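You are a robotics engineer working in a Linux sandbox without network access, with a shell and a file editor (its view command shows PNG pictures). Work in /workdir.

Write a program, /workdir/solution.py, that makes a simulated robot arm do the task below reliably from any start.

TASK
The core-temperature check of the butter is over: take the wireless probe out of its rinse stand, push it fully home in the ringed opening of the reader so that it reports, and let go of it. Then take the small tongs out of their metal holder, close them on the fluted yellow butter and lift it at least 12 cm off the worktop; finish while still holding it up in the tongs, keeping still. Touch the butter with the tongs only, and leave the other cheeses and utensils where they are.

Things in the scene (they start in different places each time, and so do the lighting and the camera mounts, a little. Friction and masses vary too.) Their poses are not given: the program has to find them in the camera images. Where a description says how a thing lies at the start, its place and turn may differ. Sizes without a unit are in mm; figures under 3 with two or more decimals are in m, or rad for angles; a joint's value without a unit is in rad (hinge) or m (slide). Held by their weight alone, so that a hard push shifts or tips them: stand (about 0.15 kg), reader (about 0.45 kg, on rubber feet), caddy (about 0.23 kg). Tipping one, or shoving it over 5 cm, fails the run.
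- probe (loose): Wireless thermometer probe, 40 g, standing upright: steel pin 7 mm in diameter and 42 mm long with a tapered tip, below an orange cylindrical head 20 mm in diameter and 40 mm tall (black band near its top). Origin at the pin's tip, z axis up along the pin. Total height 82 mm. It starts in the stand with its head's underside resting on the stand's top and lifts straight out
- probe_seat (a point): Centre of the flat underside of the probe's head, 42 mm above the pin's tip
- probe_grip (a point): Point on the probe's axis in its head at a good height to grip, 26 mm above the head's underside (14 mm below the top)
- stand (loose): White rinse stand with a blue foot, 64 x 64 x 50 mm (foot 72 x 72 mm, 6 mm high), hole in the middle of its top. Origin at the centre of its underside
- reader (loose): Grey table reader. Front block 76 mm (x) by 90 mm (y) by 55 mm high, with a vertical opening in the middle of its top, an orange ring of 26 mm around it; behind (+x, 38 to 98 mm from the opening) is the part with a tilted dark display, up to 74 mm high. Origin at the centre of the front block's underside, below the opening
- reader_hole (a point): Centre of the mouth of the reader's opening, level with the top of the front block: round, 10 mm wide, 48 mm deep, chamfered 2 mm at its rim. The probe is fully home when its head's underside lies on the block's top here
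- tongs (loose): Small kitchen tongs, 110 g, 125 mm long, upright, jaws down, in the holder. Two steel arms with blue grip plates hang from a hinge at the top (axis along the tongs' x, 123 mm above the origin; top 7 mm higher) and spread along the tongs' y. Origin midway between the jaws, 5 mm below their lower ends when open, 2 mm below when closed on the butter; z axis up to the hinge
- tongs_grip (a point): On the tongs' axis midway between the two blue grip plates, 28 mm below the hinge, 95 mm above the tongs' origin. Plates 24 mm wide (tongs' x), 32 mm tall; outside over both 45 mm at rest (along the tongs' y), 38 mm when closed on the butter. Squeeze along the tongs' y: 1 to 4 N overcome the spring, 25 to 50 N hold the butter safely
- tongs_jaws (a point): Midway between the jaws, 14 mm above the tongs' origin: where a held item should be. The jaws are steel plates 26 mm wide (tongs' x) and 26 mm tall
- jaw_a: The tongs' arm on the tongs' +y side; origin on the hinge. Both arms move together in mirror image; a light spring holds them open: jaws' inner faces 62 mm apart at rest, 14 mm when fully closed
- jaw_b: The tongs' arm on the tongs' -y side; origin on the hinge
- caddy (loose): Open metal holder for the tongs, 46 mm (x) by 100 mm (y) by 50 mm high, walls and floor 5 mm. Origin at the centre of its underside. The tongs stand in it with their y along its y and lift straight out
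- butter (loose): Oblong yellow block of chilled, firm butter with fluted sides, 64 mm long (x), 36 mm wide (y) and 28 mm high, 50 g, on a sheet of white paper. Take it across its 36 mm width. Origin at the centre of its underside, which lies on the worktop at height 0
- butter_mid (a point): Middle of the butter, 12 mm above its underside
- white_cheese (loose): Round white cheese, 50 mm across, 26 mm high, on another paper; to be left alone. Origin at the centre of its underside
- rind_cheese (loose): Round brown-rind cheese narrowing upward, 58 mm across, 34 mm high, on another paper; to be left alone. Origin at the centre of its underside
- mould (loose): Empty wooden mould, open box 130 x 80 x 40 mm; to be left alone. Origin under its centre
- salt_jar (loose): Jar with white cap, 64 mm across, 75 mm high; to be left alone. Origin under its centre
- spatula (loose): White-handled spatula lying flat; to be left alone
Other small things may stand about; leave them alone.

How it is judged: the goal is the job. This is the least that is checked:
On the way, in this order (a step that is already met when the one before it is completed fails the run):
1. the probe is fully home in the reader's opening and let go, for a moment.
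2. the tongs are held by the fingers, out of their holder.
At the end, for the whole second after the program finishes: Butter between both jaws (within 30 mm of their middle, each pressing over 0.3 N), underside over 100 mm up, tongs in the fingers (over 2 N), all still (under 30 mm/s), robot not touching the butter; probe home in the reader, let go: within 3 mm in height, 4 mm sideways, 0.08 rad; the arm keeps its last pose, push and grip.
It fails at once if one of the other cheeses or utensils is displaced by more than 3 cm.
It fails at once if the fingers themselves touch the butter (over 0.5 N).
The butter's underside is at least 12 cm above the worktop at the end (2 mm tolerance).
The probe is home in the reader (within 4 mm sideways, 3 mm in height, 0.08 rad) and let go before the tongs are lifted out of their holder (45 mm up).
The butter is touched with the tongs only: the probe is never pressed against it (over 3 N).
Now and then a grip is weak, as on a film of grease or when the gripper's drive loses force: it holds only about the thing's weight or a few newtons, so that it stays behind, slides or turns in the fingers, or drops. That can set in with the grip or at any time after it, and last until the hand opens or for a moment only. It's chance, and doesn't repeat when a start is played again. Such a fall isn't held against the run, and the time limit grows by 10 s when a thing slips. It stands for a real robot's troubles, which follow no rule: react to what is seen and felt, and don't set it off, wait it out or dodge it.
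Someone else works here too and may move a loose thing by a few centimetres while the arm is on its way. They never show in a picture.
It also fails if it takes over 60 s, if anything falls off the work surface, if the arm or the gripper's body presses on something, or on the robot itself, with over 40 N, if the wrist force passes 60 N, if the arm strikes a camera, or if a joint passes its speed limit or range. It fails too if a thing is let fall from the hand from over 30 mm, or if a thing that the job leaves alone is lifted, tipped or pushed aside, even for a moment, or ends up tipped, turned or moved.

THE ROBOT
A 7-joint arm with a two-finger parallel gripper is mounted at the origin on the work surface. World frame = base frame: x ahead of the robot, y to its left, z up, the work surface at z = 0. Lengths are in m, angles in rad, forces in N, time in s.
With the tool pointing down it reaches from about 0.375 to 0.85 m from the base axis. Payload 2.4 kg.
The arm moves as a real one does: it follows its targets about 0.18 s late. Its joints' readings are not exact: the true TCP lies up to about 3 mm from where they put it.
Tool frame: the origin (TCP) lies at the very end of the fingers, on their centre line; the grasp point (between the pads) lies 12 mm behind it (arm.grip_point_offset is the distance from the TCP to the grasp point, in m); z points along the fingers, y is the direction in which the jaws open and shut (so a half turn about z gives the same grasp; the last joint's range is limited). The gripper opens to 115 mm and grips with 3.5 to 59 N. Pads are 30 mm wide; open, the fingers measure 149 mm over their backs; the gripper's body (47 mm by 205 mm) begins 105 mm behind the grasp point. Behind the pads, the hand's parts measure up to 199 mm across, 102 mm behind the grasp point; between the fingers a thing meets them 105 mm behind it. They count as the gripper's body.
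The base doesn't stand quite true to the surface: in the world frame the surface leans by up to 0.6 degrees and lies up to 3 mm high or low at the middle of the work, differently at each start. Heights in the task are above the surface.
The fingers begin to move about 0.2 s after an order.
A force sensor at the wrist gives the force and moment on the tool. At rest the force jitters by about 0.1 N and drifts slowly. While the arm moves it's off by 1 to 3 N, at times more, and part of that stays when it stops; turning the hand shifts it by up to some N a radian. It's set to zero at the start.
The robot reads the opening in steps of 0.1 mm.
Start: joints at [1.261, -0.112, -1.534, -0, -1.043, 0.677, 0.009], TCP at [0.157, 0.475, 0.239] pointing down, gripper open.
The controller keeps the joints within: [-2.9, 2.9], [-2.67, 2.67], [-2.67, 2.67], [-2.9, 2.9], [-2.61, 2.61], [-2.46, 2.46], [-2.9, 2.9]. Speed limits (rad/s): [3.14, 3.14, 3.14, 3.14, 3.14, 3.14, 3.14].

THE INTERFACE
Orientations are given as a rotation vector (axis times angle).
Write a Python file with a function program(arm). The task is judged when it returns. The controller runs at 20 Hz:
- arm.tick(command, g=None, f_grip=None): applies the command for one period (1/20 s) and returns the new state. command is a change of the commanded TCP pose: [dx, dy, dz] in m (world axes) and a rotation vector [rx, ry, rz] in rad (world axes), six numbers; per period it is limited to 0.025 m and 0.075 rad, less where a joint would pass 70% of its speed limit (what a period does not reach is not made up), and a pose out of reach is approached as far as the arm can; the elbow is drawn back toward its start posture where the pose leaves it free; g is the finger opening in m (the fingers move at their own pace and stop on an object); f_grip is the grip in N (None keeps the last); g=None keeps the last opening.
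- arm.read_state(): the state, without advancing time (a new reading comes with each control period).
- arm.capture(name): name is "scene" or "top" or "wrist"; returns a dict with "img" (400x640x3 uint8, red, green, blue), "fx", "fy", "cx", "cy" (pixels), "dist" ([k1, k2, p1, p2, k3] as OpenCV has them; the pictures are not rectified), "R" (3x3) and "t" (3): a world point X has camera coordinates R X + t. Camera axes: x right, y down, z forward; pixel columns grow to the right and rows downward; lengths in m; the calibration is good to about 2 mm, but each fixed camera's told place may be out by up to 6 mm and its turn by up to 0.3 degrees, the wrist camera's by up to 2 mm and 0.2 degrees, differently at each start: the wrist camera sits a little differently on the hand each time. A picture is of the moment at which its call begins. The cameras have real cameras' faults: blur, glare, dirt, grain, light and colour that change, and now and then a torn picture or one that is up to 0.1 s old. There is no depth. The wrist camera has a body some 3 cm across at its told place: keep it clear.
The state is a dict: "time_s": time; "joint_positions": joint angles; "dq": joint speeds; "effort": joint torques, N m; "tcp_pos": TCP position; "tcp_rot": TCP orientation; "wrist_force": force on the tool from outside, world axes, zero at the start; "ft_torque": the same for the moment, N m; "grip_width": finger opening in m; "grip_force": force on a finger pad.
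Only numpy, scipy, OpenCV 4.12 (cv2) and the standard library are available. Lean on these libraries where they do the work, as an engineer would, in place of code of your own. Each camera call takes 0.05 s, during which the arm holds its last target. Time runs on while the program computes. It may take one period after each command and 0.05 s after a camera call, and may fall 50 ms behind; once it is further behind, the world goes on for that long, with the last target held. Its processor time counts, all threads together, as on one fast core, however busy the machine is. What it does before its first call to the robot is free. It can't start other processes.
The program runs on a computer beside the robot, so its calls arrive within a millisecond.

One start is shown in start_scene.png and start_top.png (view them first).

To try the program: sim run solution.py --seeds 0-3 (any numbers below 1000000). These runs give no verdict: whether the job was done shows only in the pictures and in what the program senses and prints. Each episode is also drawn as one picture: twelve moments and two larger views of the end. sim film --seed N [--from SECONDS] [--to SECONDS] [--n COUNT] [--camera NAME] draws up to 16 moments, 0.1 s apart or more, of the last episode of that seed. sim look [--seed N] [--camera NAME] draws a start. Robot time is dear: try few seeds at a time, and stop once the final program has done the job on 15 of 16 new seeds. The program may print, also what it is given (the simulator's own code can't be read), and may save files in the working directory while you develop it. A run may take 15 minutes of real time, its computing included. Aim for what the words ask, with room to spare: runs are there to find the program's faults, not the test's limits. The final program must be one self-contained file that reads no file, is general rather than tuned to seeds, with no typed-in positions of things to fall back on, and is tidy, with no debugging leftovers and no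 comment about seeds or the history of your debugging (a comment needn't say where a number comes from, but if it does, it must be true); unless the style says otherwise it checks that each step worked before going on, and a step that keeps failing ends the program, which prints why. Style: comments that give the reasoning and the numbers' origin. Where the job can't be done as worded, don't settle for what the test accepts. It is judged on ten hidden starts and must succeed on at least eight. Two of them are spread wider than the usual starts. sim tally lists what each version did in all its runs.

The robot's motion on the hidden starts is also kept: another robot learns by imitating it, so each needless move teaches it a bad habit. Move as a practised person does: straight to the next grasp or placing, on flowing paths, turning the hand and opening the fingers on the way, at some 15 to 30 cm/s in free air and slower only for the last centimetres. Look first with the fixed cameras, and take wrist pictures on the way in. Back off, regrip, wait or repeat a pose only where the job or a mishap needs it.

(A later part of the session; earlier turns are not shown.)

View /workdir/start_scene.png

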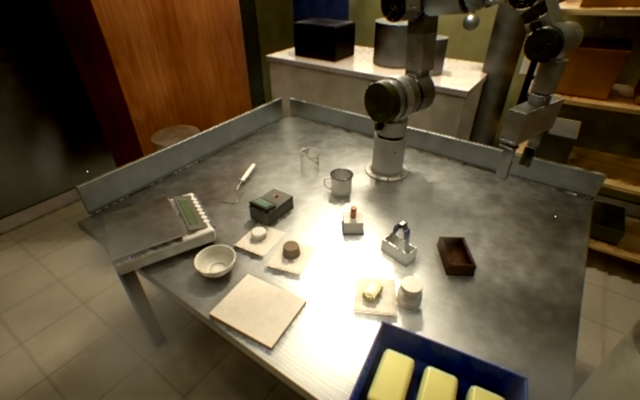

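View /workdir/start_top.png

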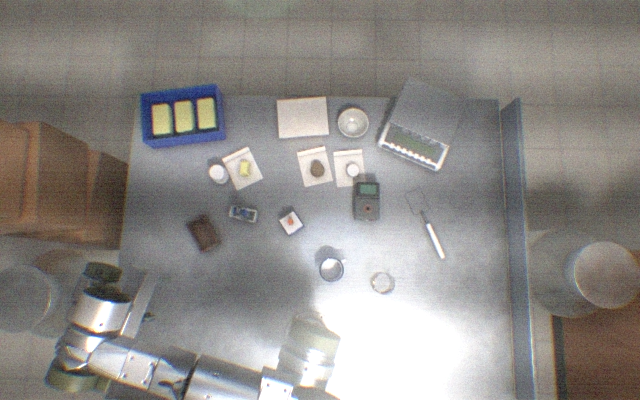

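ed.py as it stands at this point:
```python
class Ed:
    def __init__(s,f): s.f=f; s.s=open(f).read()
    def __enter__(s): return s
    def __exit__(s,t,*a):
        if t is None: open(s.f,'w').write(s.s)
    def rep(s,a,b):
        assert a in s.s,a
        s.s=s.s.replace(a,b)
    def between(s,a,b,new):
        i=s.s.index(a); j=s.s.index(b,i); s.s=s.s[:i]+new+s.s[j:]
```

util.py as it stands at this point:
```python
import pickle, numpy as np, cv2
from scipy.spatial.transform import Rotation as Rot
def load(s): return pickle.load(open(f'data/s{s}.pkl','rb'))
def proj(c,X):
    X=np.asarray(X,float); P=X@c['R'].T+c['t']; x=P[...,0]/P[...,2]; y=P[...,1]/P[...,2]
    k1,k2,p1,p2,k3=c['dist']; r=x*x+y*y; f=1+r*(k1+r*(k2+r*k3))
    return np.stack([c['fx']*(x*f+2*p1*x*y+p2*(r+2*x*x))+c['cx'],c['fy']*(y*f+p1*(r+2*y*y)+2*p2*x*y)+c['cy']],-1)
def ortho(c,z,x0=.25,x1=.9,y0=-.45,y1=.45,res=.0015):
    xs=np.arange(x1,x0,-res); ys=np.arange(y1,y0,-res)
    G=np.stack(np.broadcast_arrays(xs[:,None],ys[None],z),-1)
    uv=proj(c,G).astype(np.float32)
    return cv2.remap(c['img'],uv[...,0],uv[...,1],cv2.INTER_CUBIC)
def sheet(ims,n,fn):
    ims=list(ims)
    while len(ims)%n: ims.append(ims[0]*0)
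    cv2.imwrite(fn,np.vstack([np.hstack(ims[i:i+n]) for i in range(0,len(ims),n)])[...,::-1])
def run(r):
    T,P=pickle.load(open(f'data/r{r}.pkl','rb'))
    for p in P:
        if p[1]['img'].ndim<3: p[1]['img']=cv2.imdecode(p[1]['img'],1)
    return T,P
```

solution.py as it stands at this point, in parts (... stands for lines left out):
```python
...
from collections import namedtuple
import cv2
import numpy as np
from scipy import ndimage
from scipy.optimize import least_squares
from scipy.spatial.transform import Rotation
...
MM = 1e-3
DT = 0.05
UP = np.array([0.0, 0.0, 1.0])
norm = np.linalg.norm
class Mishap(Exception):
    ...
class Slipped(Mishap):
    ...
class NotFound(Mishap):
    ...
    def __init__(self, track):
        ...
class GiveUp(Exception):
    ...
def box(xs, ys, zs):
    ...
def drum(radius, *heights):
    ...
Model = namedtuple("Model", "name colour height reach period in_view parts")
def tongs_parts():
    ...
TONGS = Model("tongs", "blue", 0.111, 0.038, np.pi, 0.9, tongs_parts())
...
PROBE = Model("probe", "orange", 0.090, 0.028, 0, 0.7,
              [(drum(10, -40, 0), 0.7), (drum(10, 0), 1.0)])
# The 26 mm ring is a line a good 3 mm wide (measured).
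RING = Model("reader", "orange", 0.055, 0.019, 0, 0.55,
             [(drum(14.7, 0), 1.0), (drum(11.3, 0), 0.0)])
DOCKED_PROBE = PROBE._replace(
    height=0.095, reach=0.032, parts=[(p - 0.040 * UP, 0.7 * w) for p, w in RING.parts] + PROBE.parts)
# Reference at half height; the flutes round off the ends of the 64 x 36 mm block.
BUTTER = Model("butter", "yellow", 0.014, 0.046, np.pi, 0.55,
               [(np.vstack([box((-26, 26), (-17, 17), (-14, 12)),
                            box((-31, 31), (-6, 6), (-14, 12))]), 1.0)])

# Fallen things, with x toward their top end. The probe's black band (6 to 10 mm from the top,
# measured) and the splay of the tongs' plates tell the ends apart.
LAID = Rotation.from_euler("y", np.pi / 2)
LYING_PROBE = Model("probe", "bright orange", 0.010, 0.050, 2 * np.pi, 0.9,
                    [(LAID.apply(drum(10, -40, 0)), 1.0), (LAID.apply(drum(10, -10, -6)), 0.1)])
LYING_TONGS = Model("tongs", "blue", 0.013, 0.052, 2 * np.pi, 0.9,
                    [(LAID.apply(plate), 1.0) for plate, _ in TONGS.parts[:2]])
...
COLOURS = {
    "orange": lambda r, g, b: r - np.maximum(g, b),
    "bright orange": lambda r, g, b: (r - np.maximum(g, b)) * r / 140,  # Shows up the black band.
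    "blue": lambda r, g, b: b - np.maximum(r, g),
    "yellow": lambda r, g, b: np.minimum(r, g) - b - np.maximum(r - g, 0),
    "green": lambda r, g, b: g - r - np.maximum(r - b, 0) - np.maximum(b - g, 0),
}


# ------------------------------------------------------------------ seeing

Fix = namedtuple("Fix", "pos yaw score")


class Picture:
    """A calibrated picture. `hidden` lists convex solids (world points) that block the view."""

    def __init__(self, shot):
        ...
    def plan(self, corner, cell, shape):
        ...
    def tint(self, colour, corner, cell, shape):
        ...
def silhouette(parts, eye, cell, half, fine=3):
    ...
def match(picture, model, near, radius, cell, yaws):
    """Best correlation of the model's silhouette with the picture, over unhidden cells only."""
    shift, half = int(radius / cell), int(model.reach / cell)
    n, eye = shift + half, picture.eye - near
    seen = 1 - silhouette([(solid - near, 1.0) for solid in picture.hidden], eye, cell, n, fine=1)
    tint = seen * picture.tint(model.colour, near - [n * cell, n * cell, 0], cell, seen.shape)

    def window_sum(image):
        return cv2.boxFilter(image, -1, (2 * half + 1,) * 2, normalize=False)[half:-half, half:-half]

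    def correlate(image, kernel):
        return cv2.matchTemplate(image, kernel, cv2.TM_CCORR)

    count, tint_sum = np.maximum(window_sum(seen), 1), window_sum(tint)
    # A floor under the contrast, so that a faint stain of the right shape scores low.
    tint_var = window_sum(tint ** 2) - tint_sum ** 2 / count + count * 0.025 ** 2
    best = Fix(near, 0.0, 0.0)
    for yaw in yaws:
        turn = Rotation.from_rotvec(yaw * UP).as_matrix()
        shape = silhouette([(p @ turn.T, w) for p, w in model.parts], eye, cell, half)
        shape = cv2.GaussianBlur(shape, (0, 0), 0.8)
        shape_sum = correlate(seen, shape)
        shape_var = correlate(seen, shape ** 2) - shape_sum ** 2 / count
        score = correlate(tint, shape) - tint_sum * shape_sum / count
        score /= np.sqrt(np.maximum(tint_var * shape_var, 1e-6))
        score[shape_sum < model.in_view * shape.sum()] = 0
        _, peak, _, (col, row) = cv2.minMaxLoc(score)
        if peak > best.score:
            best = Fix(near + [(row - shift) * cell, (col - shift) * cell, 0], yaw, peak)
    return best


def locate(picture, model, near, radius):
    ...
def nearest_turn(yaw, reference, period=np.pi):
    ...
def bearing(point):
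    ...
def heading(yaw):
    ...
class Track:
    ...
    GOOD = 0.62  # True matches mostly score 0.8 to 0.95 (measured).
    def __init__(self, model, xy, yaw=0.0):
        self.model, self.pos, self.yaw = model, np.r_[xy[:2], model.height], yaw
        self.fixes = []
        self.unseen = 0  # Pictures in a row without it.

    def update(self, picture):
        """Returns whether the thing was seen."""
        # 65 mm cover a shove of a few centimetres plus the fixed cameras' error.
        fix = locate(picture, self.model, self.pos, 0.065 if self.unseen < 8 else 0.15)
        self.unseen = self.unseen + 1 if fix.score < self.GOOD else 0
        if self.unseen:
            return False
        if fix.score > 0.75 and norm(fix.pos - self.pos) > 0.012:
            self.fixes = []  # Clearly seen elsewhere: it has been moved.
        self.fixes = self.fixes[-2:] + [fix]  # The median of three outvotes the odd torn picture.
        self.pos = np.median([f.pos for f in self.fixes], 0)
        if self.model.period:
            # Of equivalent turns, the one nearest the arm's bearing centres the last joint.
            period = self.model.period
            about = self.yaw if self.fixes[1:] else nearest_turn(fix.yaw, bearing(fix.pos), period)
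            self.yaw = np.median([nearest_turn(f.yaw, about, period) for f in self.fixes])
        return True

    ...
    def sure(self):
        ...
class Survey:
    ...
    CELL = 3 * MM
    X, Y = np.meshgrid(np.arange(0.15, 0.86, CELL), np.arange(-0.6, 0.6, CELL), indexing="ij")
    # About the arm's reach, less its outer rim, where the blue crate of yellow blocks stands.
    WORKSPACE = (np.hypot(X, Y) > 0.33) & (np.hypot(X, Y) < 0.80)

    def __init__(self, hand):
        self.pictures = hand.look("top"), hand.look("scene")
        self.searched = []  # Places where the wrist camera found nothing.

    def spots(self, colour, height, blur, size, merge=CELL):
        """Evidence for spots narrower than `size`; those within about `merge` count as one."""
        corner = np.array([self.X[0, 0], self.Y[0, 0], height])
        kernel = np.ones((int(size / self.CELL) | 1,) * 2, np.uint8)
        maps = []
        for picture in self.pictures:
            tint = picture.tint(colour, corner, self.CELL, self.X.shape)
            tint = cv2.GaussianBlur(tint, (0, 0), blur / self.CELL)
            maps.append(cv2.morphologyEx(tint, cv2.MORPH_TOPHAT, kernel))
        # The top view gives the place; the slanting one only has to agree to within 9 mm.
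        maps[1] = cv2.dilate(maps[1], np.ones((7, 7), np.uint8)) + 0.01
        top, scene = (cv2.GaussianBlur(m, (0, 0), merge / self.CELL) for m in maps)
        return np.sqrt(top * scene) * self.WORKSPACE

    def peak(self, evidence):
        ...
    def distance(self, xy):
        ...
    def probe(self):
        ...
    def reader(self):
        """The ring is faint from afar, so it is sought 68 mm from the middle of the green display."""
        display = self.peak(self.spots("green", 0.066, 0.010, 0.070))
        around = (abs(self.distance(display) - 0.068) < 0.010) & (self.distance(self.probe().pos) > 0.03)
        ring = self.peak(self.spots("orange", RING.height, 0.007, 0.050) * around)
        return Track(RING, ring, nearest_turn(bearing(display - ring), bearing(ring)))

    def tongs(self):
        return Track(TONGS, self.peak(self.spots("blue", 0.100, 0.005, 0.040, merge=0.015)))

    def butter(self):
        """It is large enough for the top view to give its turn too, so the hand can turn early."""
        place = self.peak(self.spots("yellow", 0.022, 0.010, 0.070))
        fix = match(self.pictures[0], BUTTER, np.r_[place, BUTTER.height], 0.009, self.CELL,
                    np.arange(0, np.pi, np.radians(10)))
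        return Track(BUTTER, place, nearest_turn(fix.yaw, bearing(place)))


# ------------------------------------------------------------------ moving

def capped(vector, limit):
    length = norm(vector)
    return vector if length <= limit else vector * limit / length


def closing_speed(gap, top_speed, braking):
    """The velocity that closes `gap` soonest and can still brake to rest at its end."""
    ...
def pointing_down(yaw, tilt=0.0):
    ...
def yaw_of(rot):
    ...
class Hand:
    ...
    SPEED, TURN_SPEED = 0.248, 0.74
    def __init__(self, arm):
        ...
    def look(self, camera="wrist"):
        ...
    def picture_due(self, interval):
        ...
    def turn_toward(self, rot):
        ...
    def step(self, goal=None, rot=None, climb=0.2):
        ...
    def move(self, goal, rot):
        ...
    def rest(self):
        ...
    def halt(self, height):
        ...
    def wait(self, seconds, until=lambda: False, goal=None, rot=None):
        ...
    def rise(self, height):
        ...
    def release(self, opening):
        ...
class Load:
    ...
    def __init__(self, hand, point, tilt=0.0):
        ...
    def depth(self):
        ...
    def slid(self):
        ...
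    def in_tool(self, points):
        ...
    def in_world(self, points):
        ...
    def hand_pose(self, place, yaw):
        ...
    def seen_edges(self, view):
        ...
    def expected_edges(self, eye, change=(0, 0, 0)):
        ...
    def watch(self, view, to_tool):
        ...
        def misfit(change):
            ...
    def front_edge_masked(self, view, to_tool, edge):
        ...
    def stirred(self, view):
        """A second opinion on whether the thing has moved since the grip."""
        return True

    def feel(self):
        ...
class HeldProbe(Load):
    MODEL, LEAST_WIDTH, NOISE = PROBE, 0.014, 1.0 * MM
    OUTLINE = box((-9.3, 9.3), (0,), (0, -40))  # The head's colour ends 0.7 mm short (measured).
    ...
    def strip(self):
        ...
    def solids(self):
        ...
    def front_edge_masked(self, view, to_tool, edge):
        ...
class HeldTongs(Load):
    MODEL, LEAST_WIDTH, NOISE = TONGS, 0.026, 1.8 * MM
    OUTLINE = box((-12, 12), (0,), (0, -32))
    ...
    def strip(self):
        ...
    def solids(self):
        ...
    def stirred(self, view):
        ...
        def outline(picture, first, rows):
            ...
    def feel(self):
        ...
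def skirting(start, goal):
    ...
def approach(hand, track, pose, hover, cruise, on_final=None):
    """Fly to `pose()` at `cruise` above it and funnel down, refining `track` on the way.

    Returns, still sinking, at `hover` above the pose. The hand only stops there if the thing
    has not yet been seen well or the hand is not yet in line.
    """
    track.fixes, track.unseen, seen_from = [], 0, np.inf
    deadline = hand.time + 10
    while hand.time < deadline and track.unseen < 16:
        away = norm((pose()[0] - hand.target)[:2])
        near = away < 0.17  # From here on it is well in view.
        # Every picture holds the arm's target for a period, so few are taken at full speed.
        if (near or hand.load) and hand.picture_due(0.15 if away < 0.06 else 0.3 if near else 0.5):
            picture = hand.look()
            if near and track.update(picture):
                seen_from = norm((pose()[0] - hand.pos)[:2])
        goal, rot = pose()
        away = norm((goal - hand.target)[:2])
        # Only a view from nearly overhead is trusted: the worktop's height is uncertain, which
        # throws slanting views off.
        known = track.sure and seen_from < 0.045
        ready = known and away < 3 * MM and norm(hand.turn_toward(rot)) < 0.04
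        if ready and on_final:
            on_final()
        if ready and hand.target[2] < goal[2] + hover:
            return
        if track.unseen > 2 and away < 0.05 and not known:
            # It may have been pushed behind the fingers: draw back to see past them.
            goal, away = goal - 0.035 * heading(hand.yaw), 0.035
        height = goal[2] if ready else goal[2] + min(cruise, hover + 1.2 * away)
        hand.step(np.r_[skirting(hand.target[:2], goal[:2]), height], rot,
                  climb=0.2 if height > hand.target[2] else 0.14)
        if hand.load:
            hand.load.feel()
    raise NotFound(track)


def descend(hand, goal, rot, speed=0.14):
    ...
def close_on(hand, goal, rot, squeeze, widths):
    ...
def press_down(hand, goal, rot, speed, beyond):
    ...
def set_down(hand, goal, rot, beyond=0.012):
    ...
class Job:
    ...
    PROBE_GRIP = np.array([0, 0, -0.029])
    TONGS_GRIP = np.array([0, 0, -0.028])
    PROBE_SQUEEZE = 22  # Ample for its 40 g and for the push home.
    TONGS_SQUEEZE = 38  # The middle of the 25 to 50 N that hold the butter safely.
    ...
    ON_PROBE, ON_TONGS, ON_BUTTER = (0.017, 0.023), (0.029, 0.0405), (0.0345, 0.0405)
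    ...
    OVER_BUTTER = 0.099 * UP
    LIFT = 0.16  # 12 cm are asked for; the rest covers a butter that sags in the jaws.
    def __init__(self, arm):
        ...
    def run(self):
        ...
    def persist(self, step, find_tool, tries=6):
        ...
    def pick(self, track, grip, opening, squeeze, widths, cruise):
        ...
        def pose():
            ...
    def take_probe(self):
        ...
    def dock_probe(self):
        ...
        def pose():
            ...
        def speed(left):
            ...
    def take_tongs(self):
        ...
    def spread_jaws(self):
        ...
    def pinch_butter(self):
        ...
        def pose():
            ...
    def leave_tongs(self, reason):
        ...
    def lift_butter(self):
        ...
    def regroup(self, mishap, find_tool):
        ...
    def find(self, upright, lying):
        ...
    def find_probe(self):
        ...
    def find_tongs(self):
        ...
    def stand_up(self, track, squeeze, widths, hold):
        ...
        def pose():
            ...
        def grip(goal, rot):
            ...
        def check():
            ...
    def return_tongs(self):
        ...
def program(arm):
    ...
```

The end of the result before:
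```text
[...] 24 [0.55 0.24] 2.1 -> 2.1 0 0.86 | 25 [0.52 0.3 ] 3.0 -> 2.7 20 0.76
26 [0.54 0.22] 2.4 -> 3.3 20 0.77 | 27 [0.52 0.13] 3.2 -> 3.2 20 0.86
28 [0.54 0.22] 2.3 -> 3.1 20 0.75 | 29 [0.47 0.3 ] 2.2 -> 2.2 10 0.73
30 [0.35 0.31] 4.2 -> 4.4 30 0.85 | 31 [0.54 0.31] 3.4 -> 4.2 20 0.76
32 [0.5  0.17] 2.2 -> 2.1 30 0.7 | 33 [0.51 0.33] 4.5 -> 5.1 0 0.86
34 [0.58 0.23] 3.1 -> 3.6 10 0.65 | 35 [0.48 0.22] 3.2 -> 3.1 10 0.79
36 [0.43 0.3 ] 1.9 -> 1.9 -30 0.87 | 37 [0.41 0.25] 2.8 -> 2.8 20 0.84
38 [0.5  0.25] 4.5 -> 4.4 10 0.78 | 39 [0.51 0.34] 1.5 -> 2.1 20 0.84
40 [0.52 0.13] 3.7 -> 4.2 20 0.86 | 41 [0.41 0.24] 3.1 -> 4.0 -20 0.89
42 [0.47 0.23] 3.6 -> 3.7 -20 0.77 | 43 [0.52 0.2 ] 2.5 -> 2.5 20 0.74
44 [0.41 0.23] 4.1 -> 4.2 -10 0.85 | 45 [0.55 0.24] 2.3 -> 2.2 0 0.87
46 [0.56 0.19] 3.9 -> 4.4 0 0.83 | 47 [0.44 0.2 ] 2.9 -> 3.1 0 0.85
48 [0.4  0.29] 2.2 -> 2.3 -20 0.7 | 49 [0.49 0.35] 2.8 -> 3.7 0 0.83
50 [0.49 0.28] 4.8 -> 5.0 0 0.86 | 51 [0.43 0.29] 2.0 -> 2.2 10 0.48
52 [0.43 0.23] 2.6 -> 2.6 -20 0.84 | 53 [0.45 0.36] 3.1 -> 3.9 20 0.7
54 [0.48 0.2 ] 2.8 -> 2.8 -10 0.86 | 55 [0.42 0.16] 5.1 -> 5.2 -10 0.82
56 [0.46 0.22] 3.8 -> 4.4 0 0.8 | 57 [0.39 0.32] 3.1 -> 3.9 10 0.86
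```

```bash
cd /workdir; python3 - <<'E'
from ed import Ed
with Ed('solution.py') as e:
    e.between("    def spots(","        # The top view gives the place",'''    def tint(self, picture, colour, height, blur):
        corner = np.array([self.X[0, 0], self.Y[0, 0], height])
        tint = picture.tint(colour, corner, self.CELL, self.X.shape)
        return cv2.GaussianBlur(tint, (0, 0), blur / self.CELL)

    def spots(self, colour, height, blur, size, merge=CELL):
        """Evidence for spots narrower than `size`; those within about `merge` count as one."""
        kernel = np.ones((int(size / self.CELL) | 1,) * 2, np.uint8)
        maps = [cv2.morphologyEx(self.tint(picture, colour, height, blur), cv2.MORPH_TOPHAT, kernel)
                for picture in (self.top, self.scene)]
''')
    e.rep('self.pictures = hand.look("top")','self.top, self.scene = hand.look("top")')
    e.between("    def tongs(self):","\n\n# ------------------------------------------------------------------ moving",'''    def tongs(self):
        # Strongly orange or brown edges, like the mould's, show a blue fringe: discount blue there.
        warm = cv2.dilate(self.tint(self.top, "orange", 0.100, 0.009), np.ones((13, 13), np.uint8))
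        blue = self.spots("blue", 0.100, 0.005, 0.040, merge=0.015)
        return self.turned(TONGS, self.peak(blue / (1 + (warm / 0.08) ** 2)))

    def butter(self):
        return self.turned(BUTTER, self.peak(self.spots("yellow", 0.022, 0.010, 0.070)))

    def turned(self, model, place):
        """A track with a rough turn from the top view, so that the hand can turn on the way."""
        fix = match(self.top, model, np.r_[place, model.height], 0.015, self.CELL,
                    np.arange(0, np.pi, np.radians(10)))
        return Track(model, place, nearest_turn(fix.yaw, 0))
''')
    e.between("            # Of equivalent turns","        return True",'''            self.yaw = np.median([nearest_turn(f.yaw, self.yaw, self.model.period) for f in self.fixes])
''')
E
for s in 300-307 308-315; do sim run solution.py --seeds $s | grep -vE 'drawn|printed' | sed 's/peaks.*limit)//'; done; sim tally | tail -1
```

```text
seed 300: ran (17.76 s, 0.06 s of it while the program computed)
  : {'wrist_N': 12.97, 'joint_speed': 0.22}; upsets: ['reader was moved 15 mm at 3.5 s']
    Done: the probe is home and the butter is held up in the tongs.
seed 301: ran (18.2 s)
  : {'wrist_N': 13.45, 'joint_speed': 0.32}; upsets: ['reader was moved 23 mm at 3.6 s']
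    Done: the probe is home and the butter is held up in the tongs.
seed 302: ran (17.5 s)
  : {'wrist_N': 12.18, 'joint_speed': 0.36}; upsets: ['reader was moved 35 mm at 3.3 s']
    Done: the probe is home and the butter is held up in the tongs.
seed 303: ran (18.75 s)
  : {'wrist_N': 14.04, 'joint_speed': 0.35}
    Done: the probe is home and the butter is held up in the tongs.
seed 304: ran (16.05 s)
  : {'wrist_N': 13.17, 'joint_speed': 0.2}
    Done: the probe is home and the butter is held up in the tongs.
seed 305: ran (18.15 s)
  : {'wrist_N': 13.11, 'joint_speed': 0.37}; upsets: ['reader was moved 32 mm at 5.2 s']
    Done: the probe is home and the butter is held up in the tongs.
seed 306: ran (17.95 s)
  : {'wrist_N': 9.12, 'joint_speed': 0.33}; upsets: ['reader was moved 31 mm at 5.4 s']
    Done: the probe is home and the butter is held up in the tongs.
seed 307: ran (17.7 s)
  : {'wrist_N': 11.52, 'joint_speed': 0.23}
    Done: the probe is home and the butter is held up in the tongs.
8 run
seed 308: ran (16.45 s)
  : {'wrist_N': 12.09, 'joint_speed': 0.31}; upsets: ['reader was moved 21 mm at 2.7 s']
    Done: the probe is home and the butter is held up in the tongs.
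seed 309: ran (31.2 s)
  : {'wrist_N': 16.76, 'joint_speed': 0.33}
    22.7 s: the wrist camera does not find the butter
    Done: the probe is home and the butter is held up in the tongs.
seed 310: ran (17.3 s)
  : {'wrist_N': 17.0, 'joint_speed': 0.36}
    Done: the probe is home and the butter is held up in the tongs.
seed 311: ran (17.5 s)
  : {'wrist_N': 16.2, 'joint_speed': 0.34}
    Done: the probe is home and the butter is held up in the tongs.
seed 312: ran (18.55 s)
  : {'wrist_N': 11.69, 'joint_speed': 0.37}; upsets: ['reader was moved 31 mm at 5.9 s']
    Done: the probe is home and the butter is held up in the tongs.
seed 313: ran (16.5 s)
  : {'wrist_N': 19.07, 'joint_speed': 0.2}; upsets: ['reader was moved 16 mm at 3.1 s']
    Done: the probe is home and the butter is held up in the tongs.
seed 314: ran (16.4 s, 0.05 s of it while the program computed)
  : {'wrist_N': 19.36, 'joint_speed': 0.33}; upsets: ['reader was moved 18 mm at 5.2 s']
    Done: the probe is home and the butter is held up in the tongs.
seed 315: ran (21.75 s)
  : {'wrist_N': 10.37, 'joint_speed': 0.18}
    4.8 s: the probe slipped from the fingers
    Done: the probe is home and the butter is held up in the tongs.
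8 run
version 19, solution.py as it stands: 16 runs, on seeds 300-315; peak wrist force 19 N, highest fall 0 mm, largest shift of a thing to be left alone 1 mm
```

```bash
cd /workdir; sim film --seed 309 --from 13.5 --to 22.5 --n 16 --camera wrist; cp pics/$(ls -t pics | head -1) pics/c.png; sim film --seed 315 --from 3.8 --to 5.3 --n 8 --camera wrist; cp pics/$(ls -t pics | head -1) pics/d.png; python3 -c "
import cv2,glob,numpy as np
from util import sheet
cv2.imwrite('pics/b.png',np.vstack([cv2.imread('pics/c.png'),cv2.imread('pics/d.png')]))
sheet([cv2.resize(cv2.imread(glob.glob(f'pics/film_*_{s}.png')[0])[675:,:,::-1],None,fx=.55,fy=.55,interpolation=cv2.INTER_AREA) for s in range(300,316)],3,'pics/a.png')"
```

View /workdir/pics/b.png

View /workdir/pics/a.png

```text
picture: /workdir/pics/part_1_309.png
picture: /workdir/pics/part_2_315.png
```

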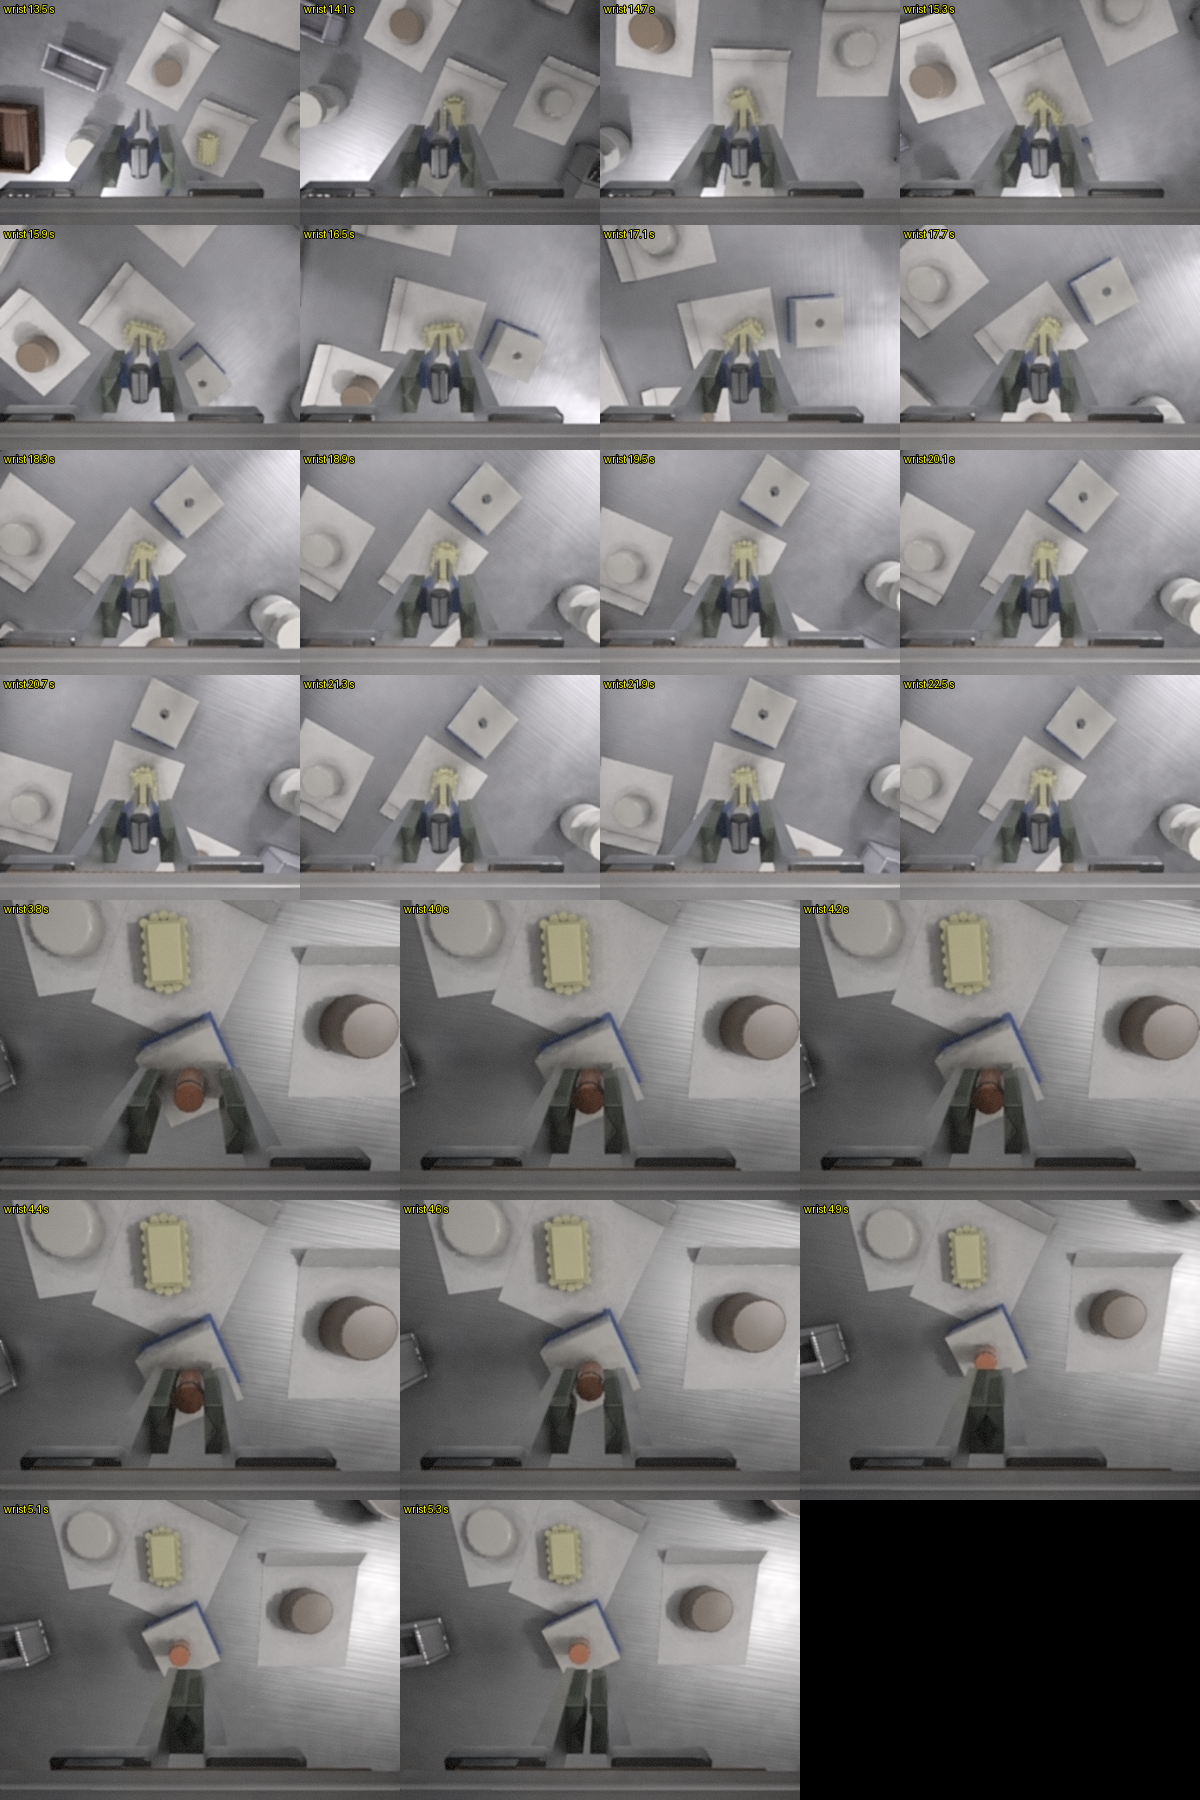

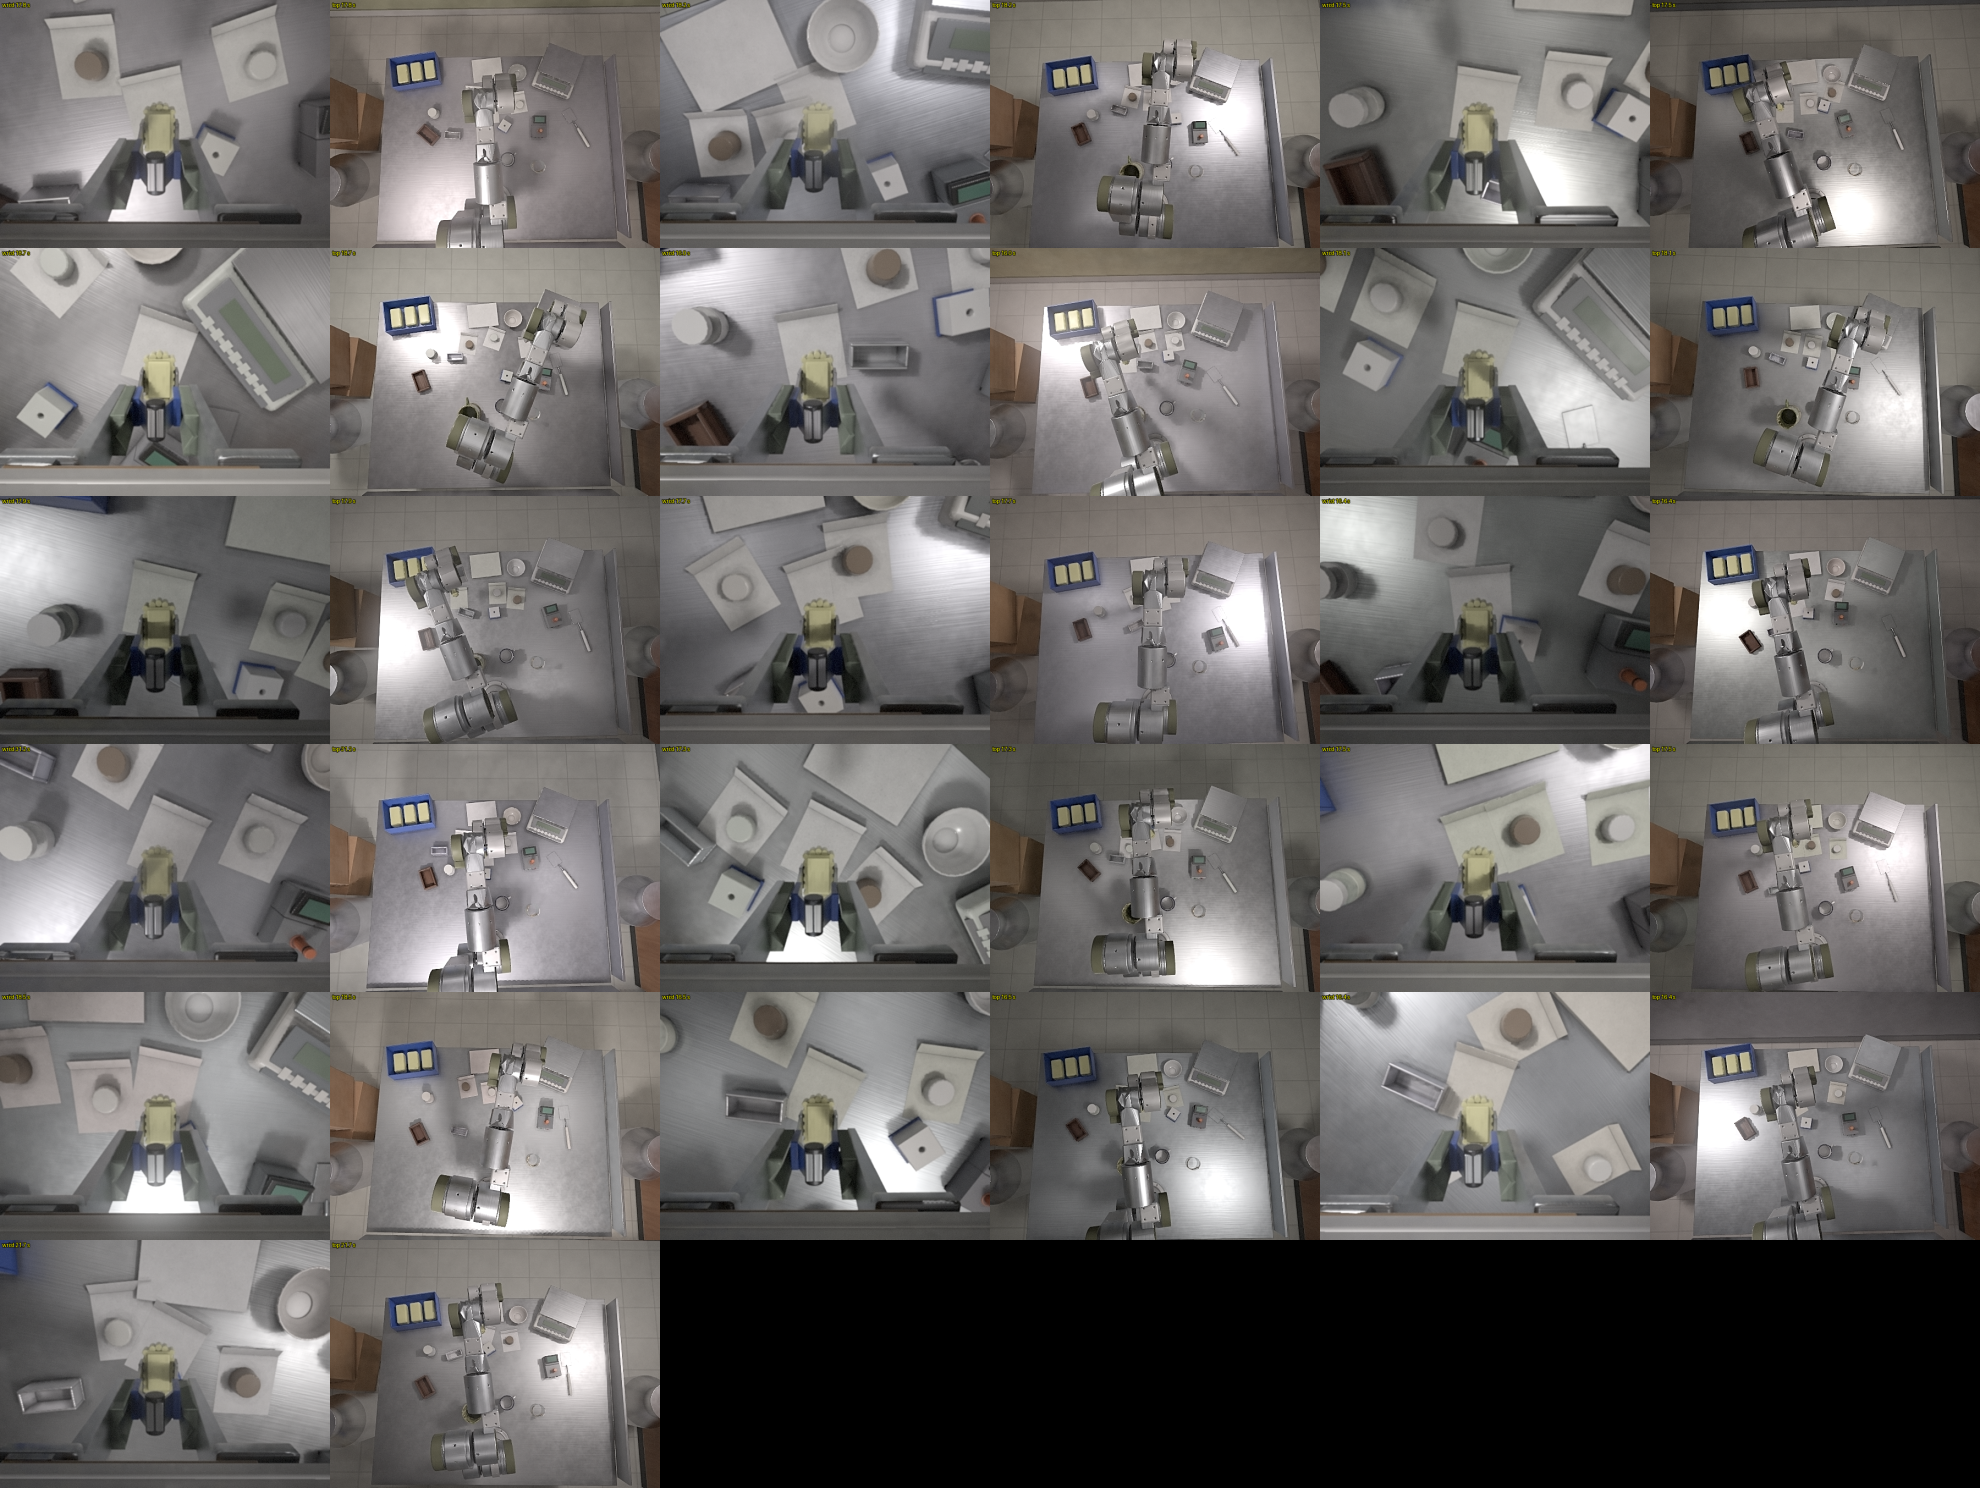

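```bash
cd /workdir; python3 - <<'E'
from ed import Ed
with Ed('solution.py') as e:
    e.rep('"pos yaw score")','"pos yaw score in_view")')
    e.rep("Fix(near, 0.0, 0.0)","Fix(near, 0.0, 0.0, 0.0)")
    e.rep("        score[shape_sum < model.in_view * shape.sum()] = 0","        in_view = shape_sum / shape.sum()\n        score[in_view < model.in_view] = 0")
    e.rep("            best = Fix(near + [(row - shift) * cell, (col - shift) * cell, 0], yaw, peak)","            pos = near + [(row - shift) * cell, (col - shift) * cell, 0]\n            best = Fix(pos, yaw, peak, in_view[row, col])")
    e.rep("0.046, np.pi, 0.55,","0.046, np.pi, 0.3,")
    e.between("        self.fixes = []\n        self.unseen = 0","    @property\n    def sure",'''        self.start_over()

    def start_over(self):
        """Keep the estimate, but only as a guess."""
        self.fixes, self.turns = [], []
        self.unseen = 0  # Pictures in a row without it.

    def update(self, picture):
        """Returns whether the thing was seen."""
        # 65 mm cover a shove of a few centimetres plus the fixed cameras' error.
        fix = locate(picture, self.model, self.pos, 0.065 if self.unseen < 8 else 0.15)
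        half_hidden = self.model.period and fix.in_view < 0.75
        if half_hidden:
            # Like the butter behind the jaws. What shows fits many turns, so it can only bear
            # out an earlier, clear view.
            fix = match(picture, self.model, self.pos, 8 * MM, 0.7 * MM, [self.yaw])
        if fix.score < self.GOOD or (half_hidden and not self.turns):
            self.unseen += 1
            return False
        if fix.score > 0.75 and norm(fix.pos - self.pos) > 0.012:
            self.start_over()  # Clearly seen elsewhere: it has been moved.
        # The median of three outvotes the odd torn picture.
        self.fixes, self.unseen = self.fixes[-2:] + [fix], 0
        self.pos = np.median([f.pos for f in self.fixes], 0)
        if self.model.period and not half_hidden:
            self.turns = self.turns[-2:] + [nearest_turn(fix.yaw, self.yaw, self.model.period)]
            self.yaw = np.median(self.turns)
        return True

''')
    e.rep("""    track.fixes, track.unseen, seen_from = [], 0, np.inf
    deadline = hand.time + 10""","""    track.start_over()
    seen_from, deadline = np.inf, hand.time + 10""")
E
cat > spy.py <<'E'
_u=Track.update
def _upd(s,p):
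    r=_u(s,p)
    if s.model is BUTTER: print('  b',r,*([np.round(s.fixes[-1].pos*1e3,1),round(s.fixes[-1].score,2),round(float(s.fixes[-1].in_view),2)] if r else []),round(np.degrees(s.yaw)),'eye z %.3f'%p.eye[2])
    return r
Track.update=_upd
E
cat solution.py spy.py > dev.py; sim run dev.py --seeds 309,304 | grep -v drawn; (cat solution.py spy.py wrap.py; echo "KIND='E'"; cat fault.py) > dev.py; sim run dev.py --seeds 314 | grep -v drawn
```

```text
seed 309: ran (18.05 s)
  peaks (forces smoothed over 0.04 s; joint_speed as a share of its limit): {'wrist_N': 16.76, 'joint_speed': 0.33}
  printed:
      b True [542.  39.  14.] 0.91 1.0 26 eye z 0.400
      b True [539.2  38.3  14. ] 0.93 0.47 26 eye z 0.400
      b True [538.5  37.3  14. ] 0.93 0.39 26 eye z 0.401
      b True [537.8  34.1  14. ] 0.94 0.47 26 eye z 0.392
      b True [539.2  38.   14. ] 0.93 0.65 26 eye z 0.372
      b True [539.2  38.   14. ] 0.93 0.62 26 eye z 0.349
    Done: the probe is home and the butter is held up in the tongs.
seed 304: ran (16.0 s)
  peaks (forces smoothed over 0.04 s; joint_speed as a share of its limit): {'wrist_N': 13.17, 'joint_speed': 0.2}
  printed:
      b True [532. 160.  14.] 0.92 1.0 -5 eye z 0.303
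      b True [532. 160.  14.] 0.92 1.0 -5 eye z 0.360
      b True [530.4 160.   14. ] 0.94 0.94 -5 eye z 0.382
      b True [531.  159.6  14. ] 0.94 0.8 -5 eye z 0.392
      b True [530.3 159.3  14. ] 0.94 0.71 -5 eye z 0.384
      b True [531.4 157.6  14. ] 0.93 0.81 -4 eye z 0.367
    Done: the probe is home and the butter is held up in the tongs.
2 run
seed 314: ran (19.25 s)
  peaks (forces smoothed over 0.04 s; joint_speed as a share of its limit): {'wrist_N': 19.35, 'joint_speed': 0.33}; upsets: ['reader was moved 18 mm at 5.1 s']
  printed:
      b True [543.  88.  14.] 0.92 1.0 46 eye z 0.297
      b True [542.4  88.   14. ] 0.91 1.0 46 eye z 0.360
      b True [542.1  88.   14. ] 0.9 1.0 46 eye z 0.384
      b True [541.8  88.   14. ] 0.9 1.0 46 eye z 0.391
      b True [541.7  87.   14. ] 0.91 0.84 46 eye z 0.387
      b True [541.8  87.3  14. ] 0.9 0.74 46 eye z 0.373
      b True [541.8  87.3  14. ] 0.9 0.78 47 eye z 0.353
    13.80 FAULT E
    14.4 s: the butter slipped from the jaws
      b True [562.2  96.3  14. ] 0.88 1.0 52 eye z 0.433
      b True [562.2  96.3  14. ] 0.88 1.0 52 eye z 0.433
      b True [562.2  96.3  14. ] 0.88 0.98 52 eye z 0.428
      b True [562.2  95.3  14. ] 0.88 0.84 52 eye z 0.408
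      b True [562.2  96.3  14. ] 0.89 0.88 52 eye z 0.386
      b True [562.2  96.3  14. ] 0.89 1.0 50 eye z 0.365
      b True [562.8  96.9  14. ] 0.89 0.99 50 eye z 0.344
    Done: the probe is home and the butter is held up in the tongs.
    data/r8622.pkl
1 run
```

```bash
cd /workdir; for s in 400-407 408-415; do sim run solution.py --seeds $s | grep -vE 'drawn|printed' | sed 's/peaks.*limit)//'; done; sim tally | tail -1; python3 -c "
import cv2,glob
from util import sheet
sheet([cv2.resize(cv2.imread(glob.glob(f'pics/film_*_{s}.png')[0])[675:,:,::-1],None,fx=.55,fy=.55,interpolation=cv2.INTER_AREA) for s in range(400,416)],3,'pics/a.png')"; grep -nE 'seed|open\(|pickle|print\(' solution.py
```

View /workdir/pics/a.png

```text
seed 400: ran (19.3 s)
  : {'wrist_N': 16.92, 'joint_speed': 0.23}
    Done: the probe is home and the butter is held up in the tongs.
seed 401: ran (21.7 s)
  : {'wrist_N': 15.8, 'joint_speed': 0.29}; upsets: ['reader was moved 19 mm at 9.1 s']
    4.8 s: the probe slipped from the fingers
    Done: the probe is home and the butter is held up in the tongs.
seed 402: ran (17.65 s)
  : {'wrist_N': 13.43, 'joint_speed': 0.27}; upsets: ['reader was moved 20 mm at 2.7 s']
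    Done: the probe is home and the butter is held up in the tongs.
seed 403: ran (22.1 s)
  : {'wrist_N': 19.79, 'joint_speed': 0.39}; upsets: ['reader was moved 28 mm at 8.7 s']
    4.8 s: the probe slipped from the fingers
    Done: the probe is home and the butter is held up in the tongs.
seed 404: ran (16.35 s)
  : {'wrist_N': 12.97, 'joint_speed': 0.24}; upsets: ['reader was moved 27 mm at 3.0 s']
    Done: the probe is home and the butter is held up in the tongs.
seed 405: ran (17.6 s)
  : {'wrist_N': 13.12, 'joint_speed': 0.34}
    Done: the probe is home and the butter is held up in the tongs.
seed 406: ran (18.0 s)
  : {'wrist_N': 10.95, 'joint_speed': 0.29}
    Done: the probe is home and the butter is held up in the tongs.
seed 407: ran (18.0 s)
  : {'wrist_N': 18.58, 'joint_speed': 0.4}
    Done: the probe is home and the butter is held up in the tongs.
8 run
seed 408: ran (16.75 s)
  : {'wrist_N': 10.89, 'joint_speed': 0.28}; upsets: ['reader was moved 26 mm at 2.8 s']
    Done: the probe is home and the butter is held up in the tongs.
seed 409: ran (18.7 s)
  : {'wrist_N': 11.97, 'joint_speed': 0.23}
    Done: the probe is home and the butter is held up in the tongs.
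seed 410: ran (16.15 s)
  : {'wrist_N': 9.75, 'joint_speed': 0.24}
    Done: the probe is home and the butter is held up in the tongs.
seed 411: ran (20.9 s)
  : {'wrist_N': 16.32, 'joint_speed': 0.19}; upsets: ['reader was moved 29 mm at 8.7 s']
    4.8 s: the probe slipped from the fingers
    Done: the probe is home and the butter is held up in the tongs.
seed 412: ran (17.55 s)
  : {'wrist_N': 11.89, 'joint_speed': 0.33}
    Done: the probe is home and the butter is held up in the tongs.
seed 413: ran (17.95 s)
  : {'wrist_N': 10.36, 'joint_speed': 0.23}; upsets: ['reader was moved 29 mm at 5.9 s']
    Done: the probe is home and the butter is held up in the tongs.
seed 414: ran (18.6 s)
  : {'wrist_N': 10.85, 'joint_speed': 0.38}
    Done: the probe is home and the butter is held up in the tongs.
seed 415: ran (17.7 s, 0.05 s of it while the program computed)
  : {'wrist_N': 10.64, 'joint_speed': 0.23}
    Done: the probe is home and the butter is held up in the tongs.
8 run
version 22, solution.py as it stands: 16 runs, on seeds 400-415; peak wrist force 20 N, highest fall 0 mm, largest shift of a thing to be left alone 1 mm
786:                print(f"{self.hand.time:.1f} s: {mishap}")
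1078:        print("Done: the probe is home and the butter is held up in the tongs.")
1080:        print(f"Stopped: {reason}")
```

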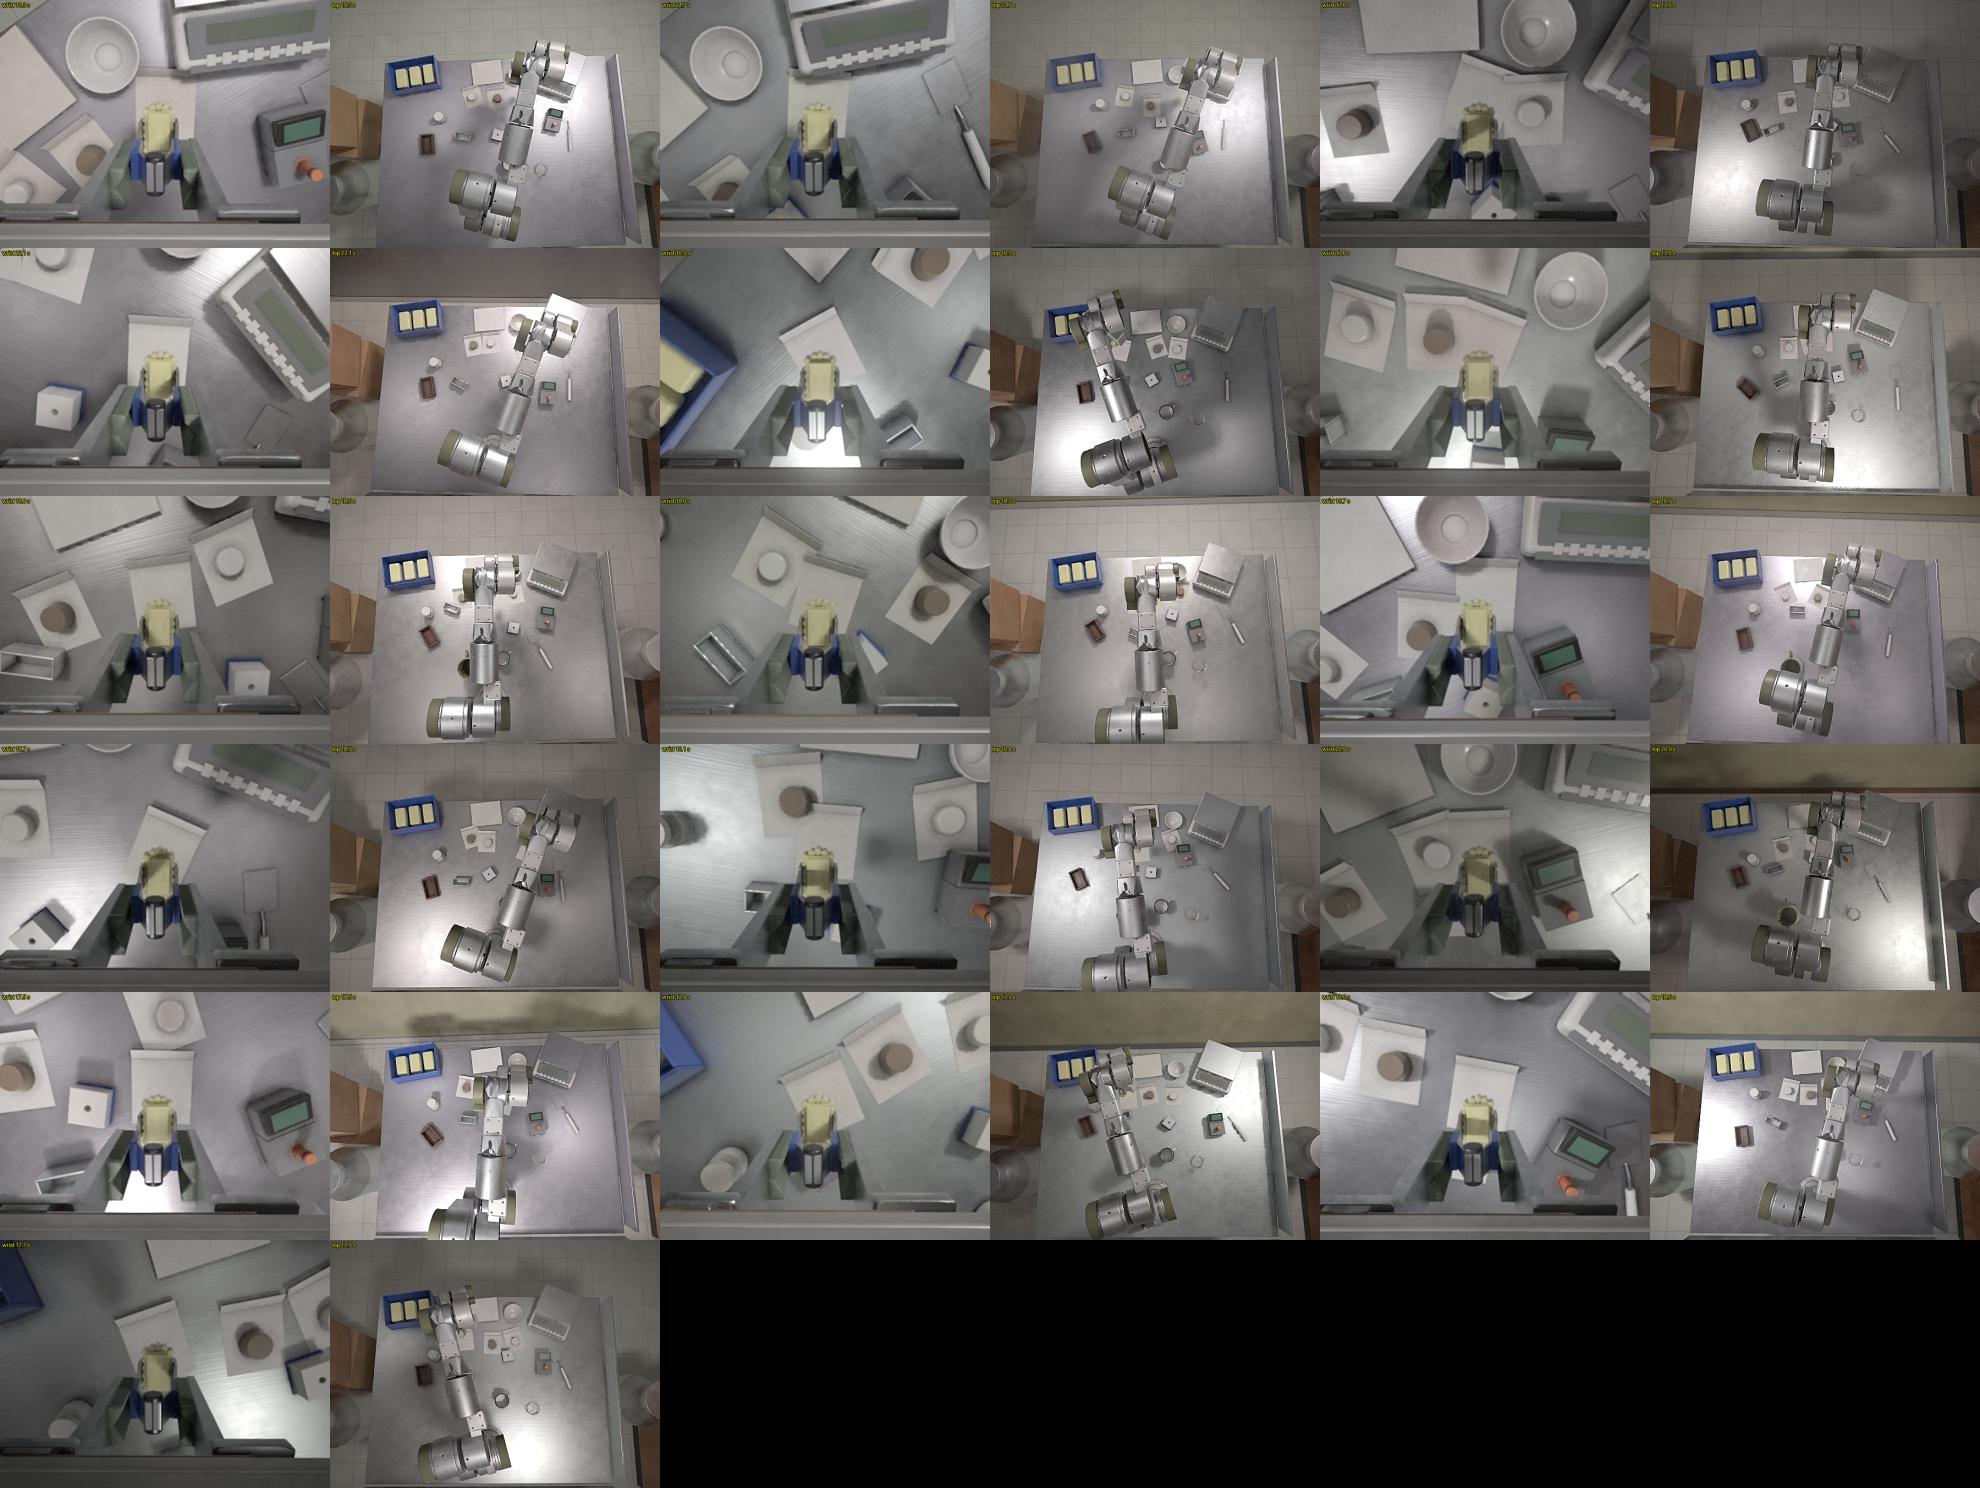

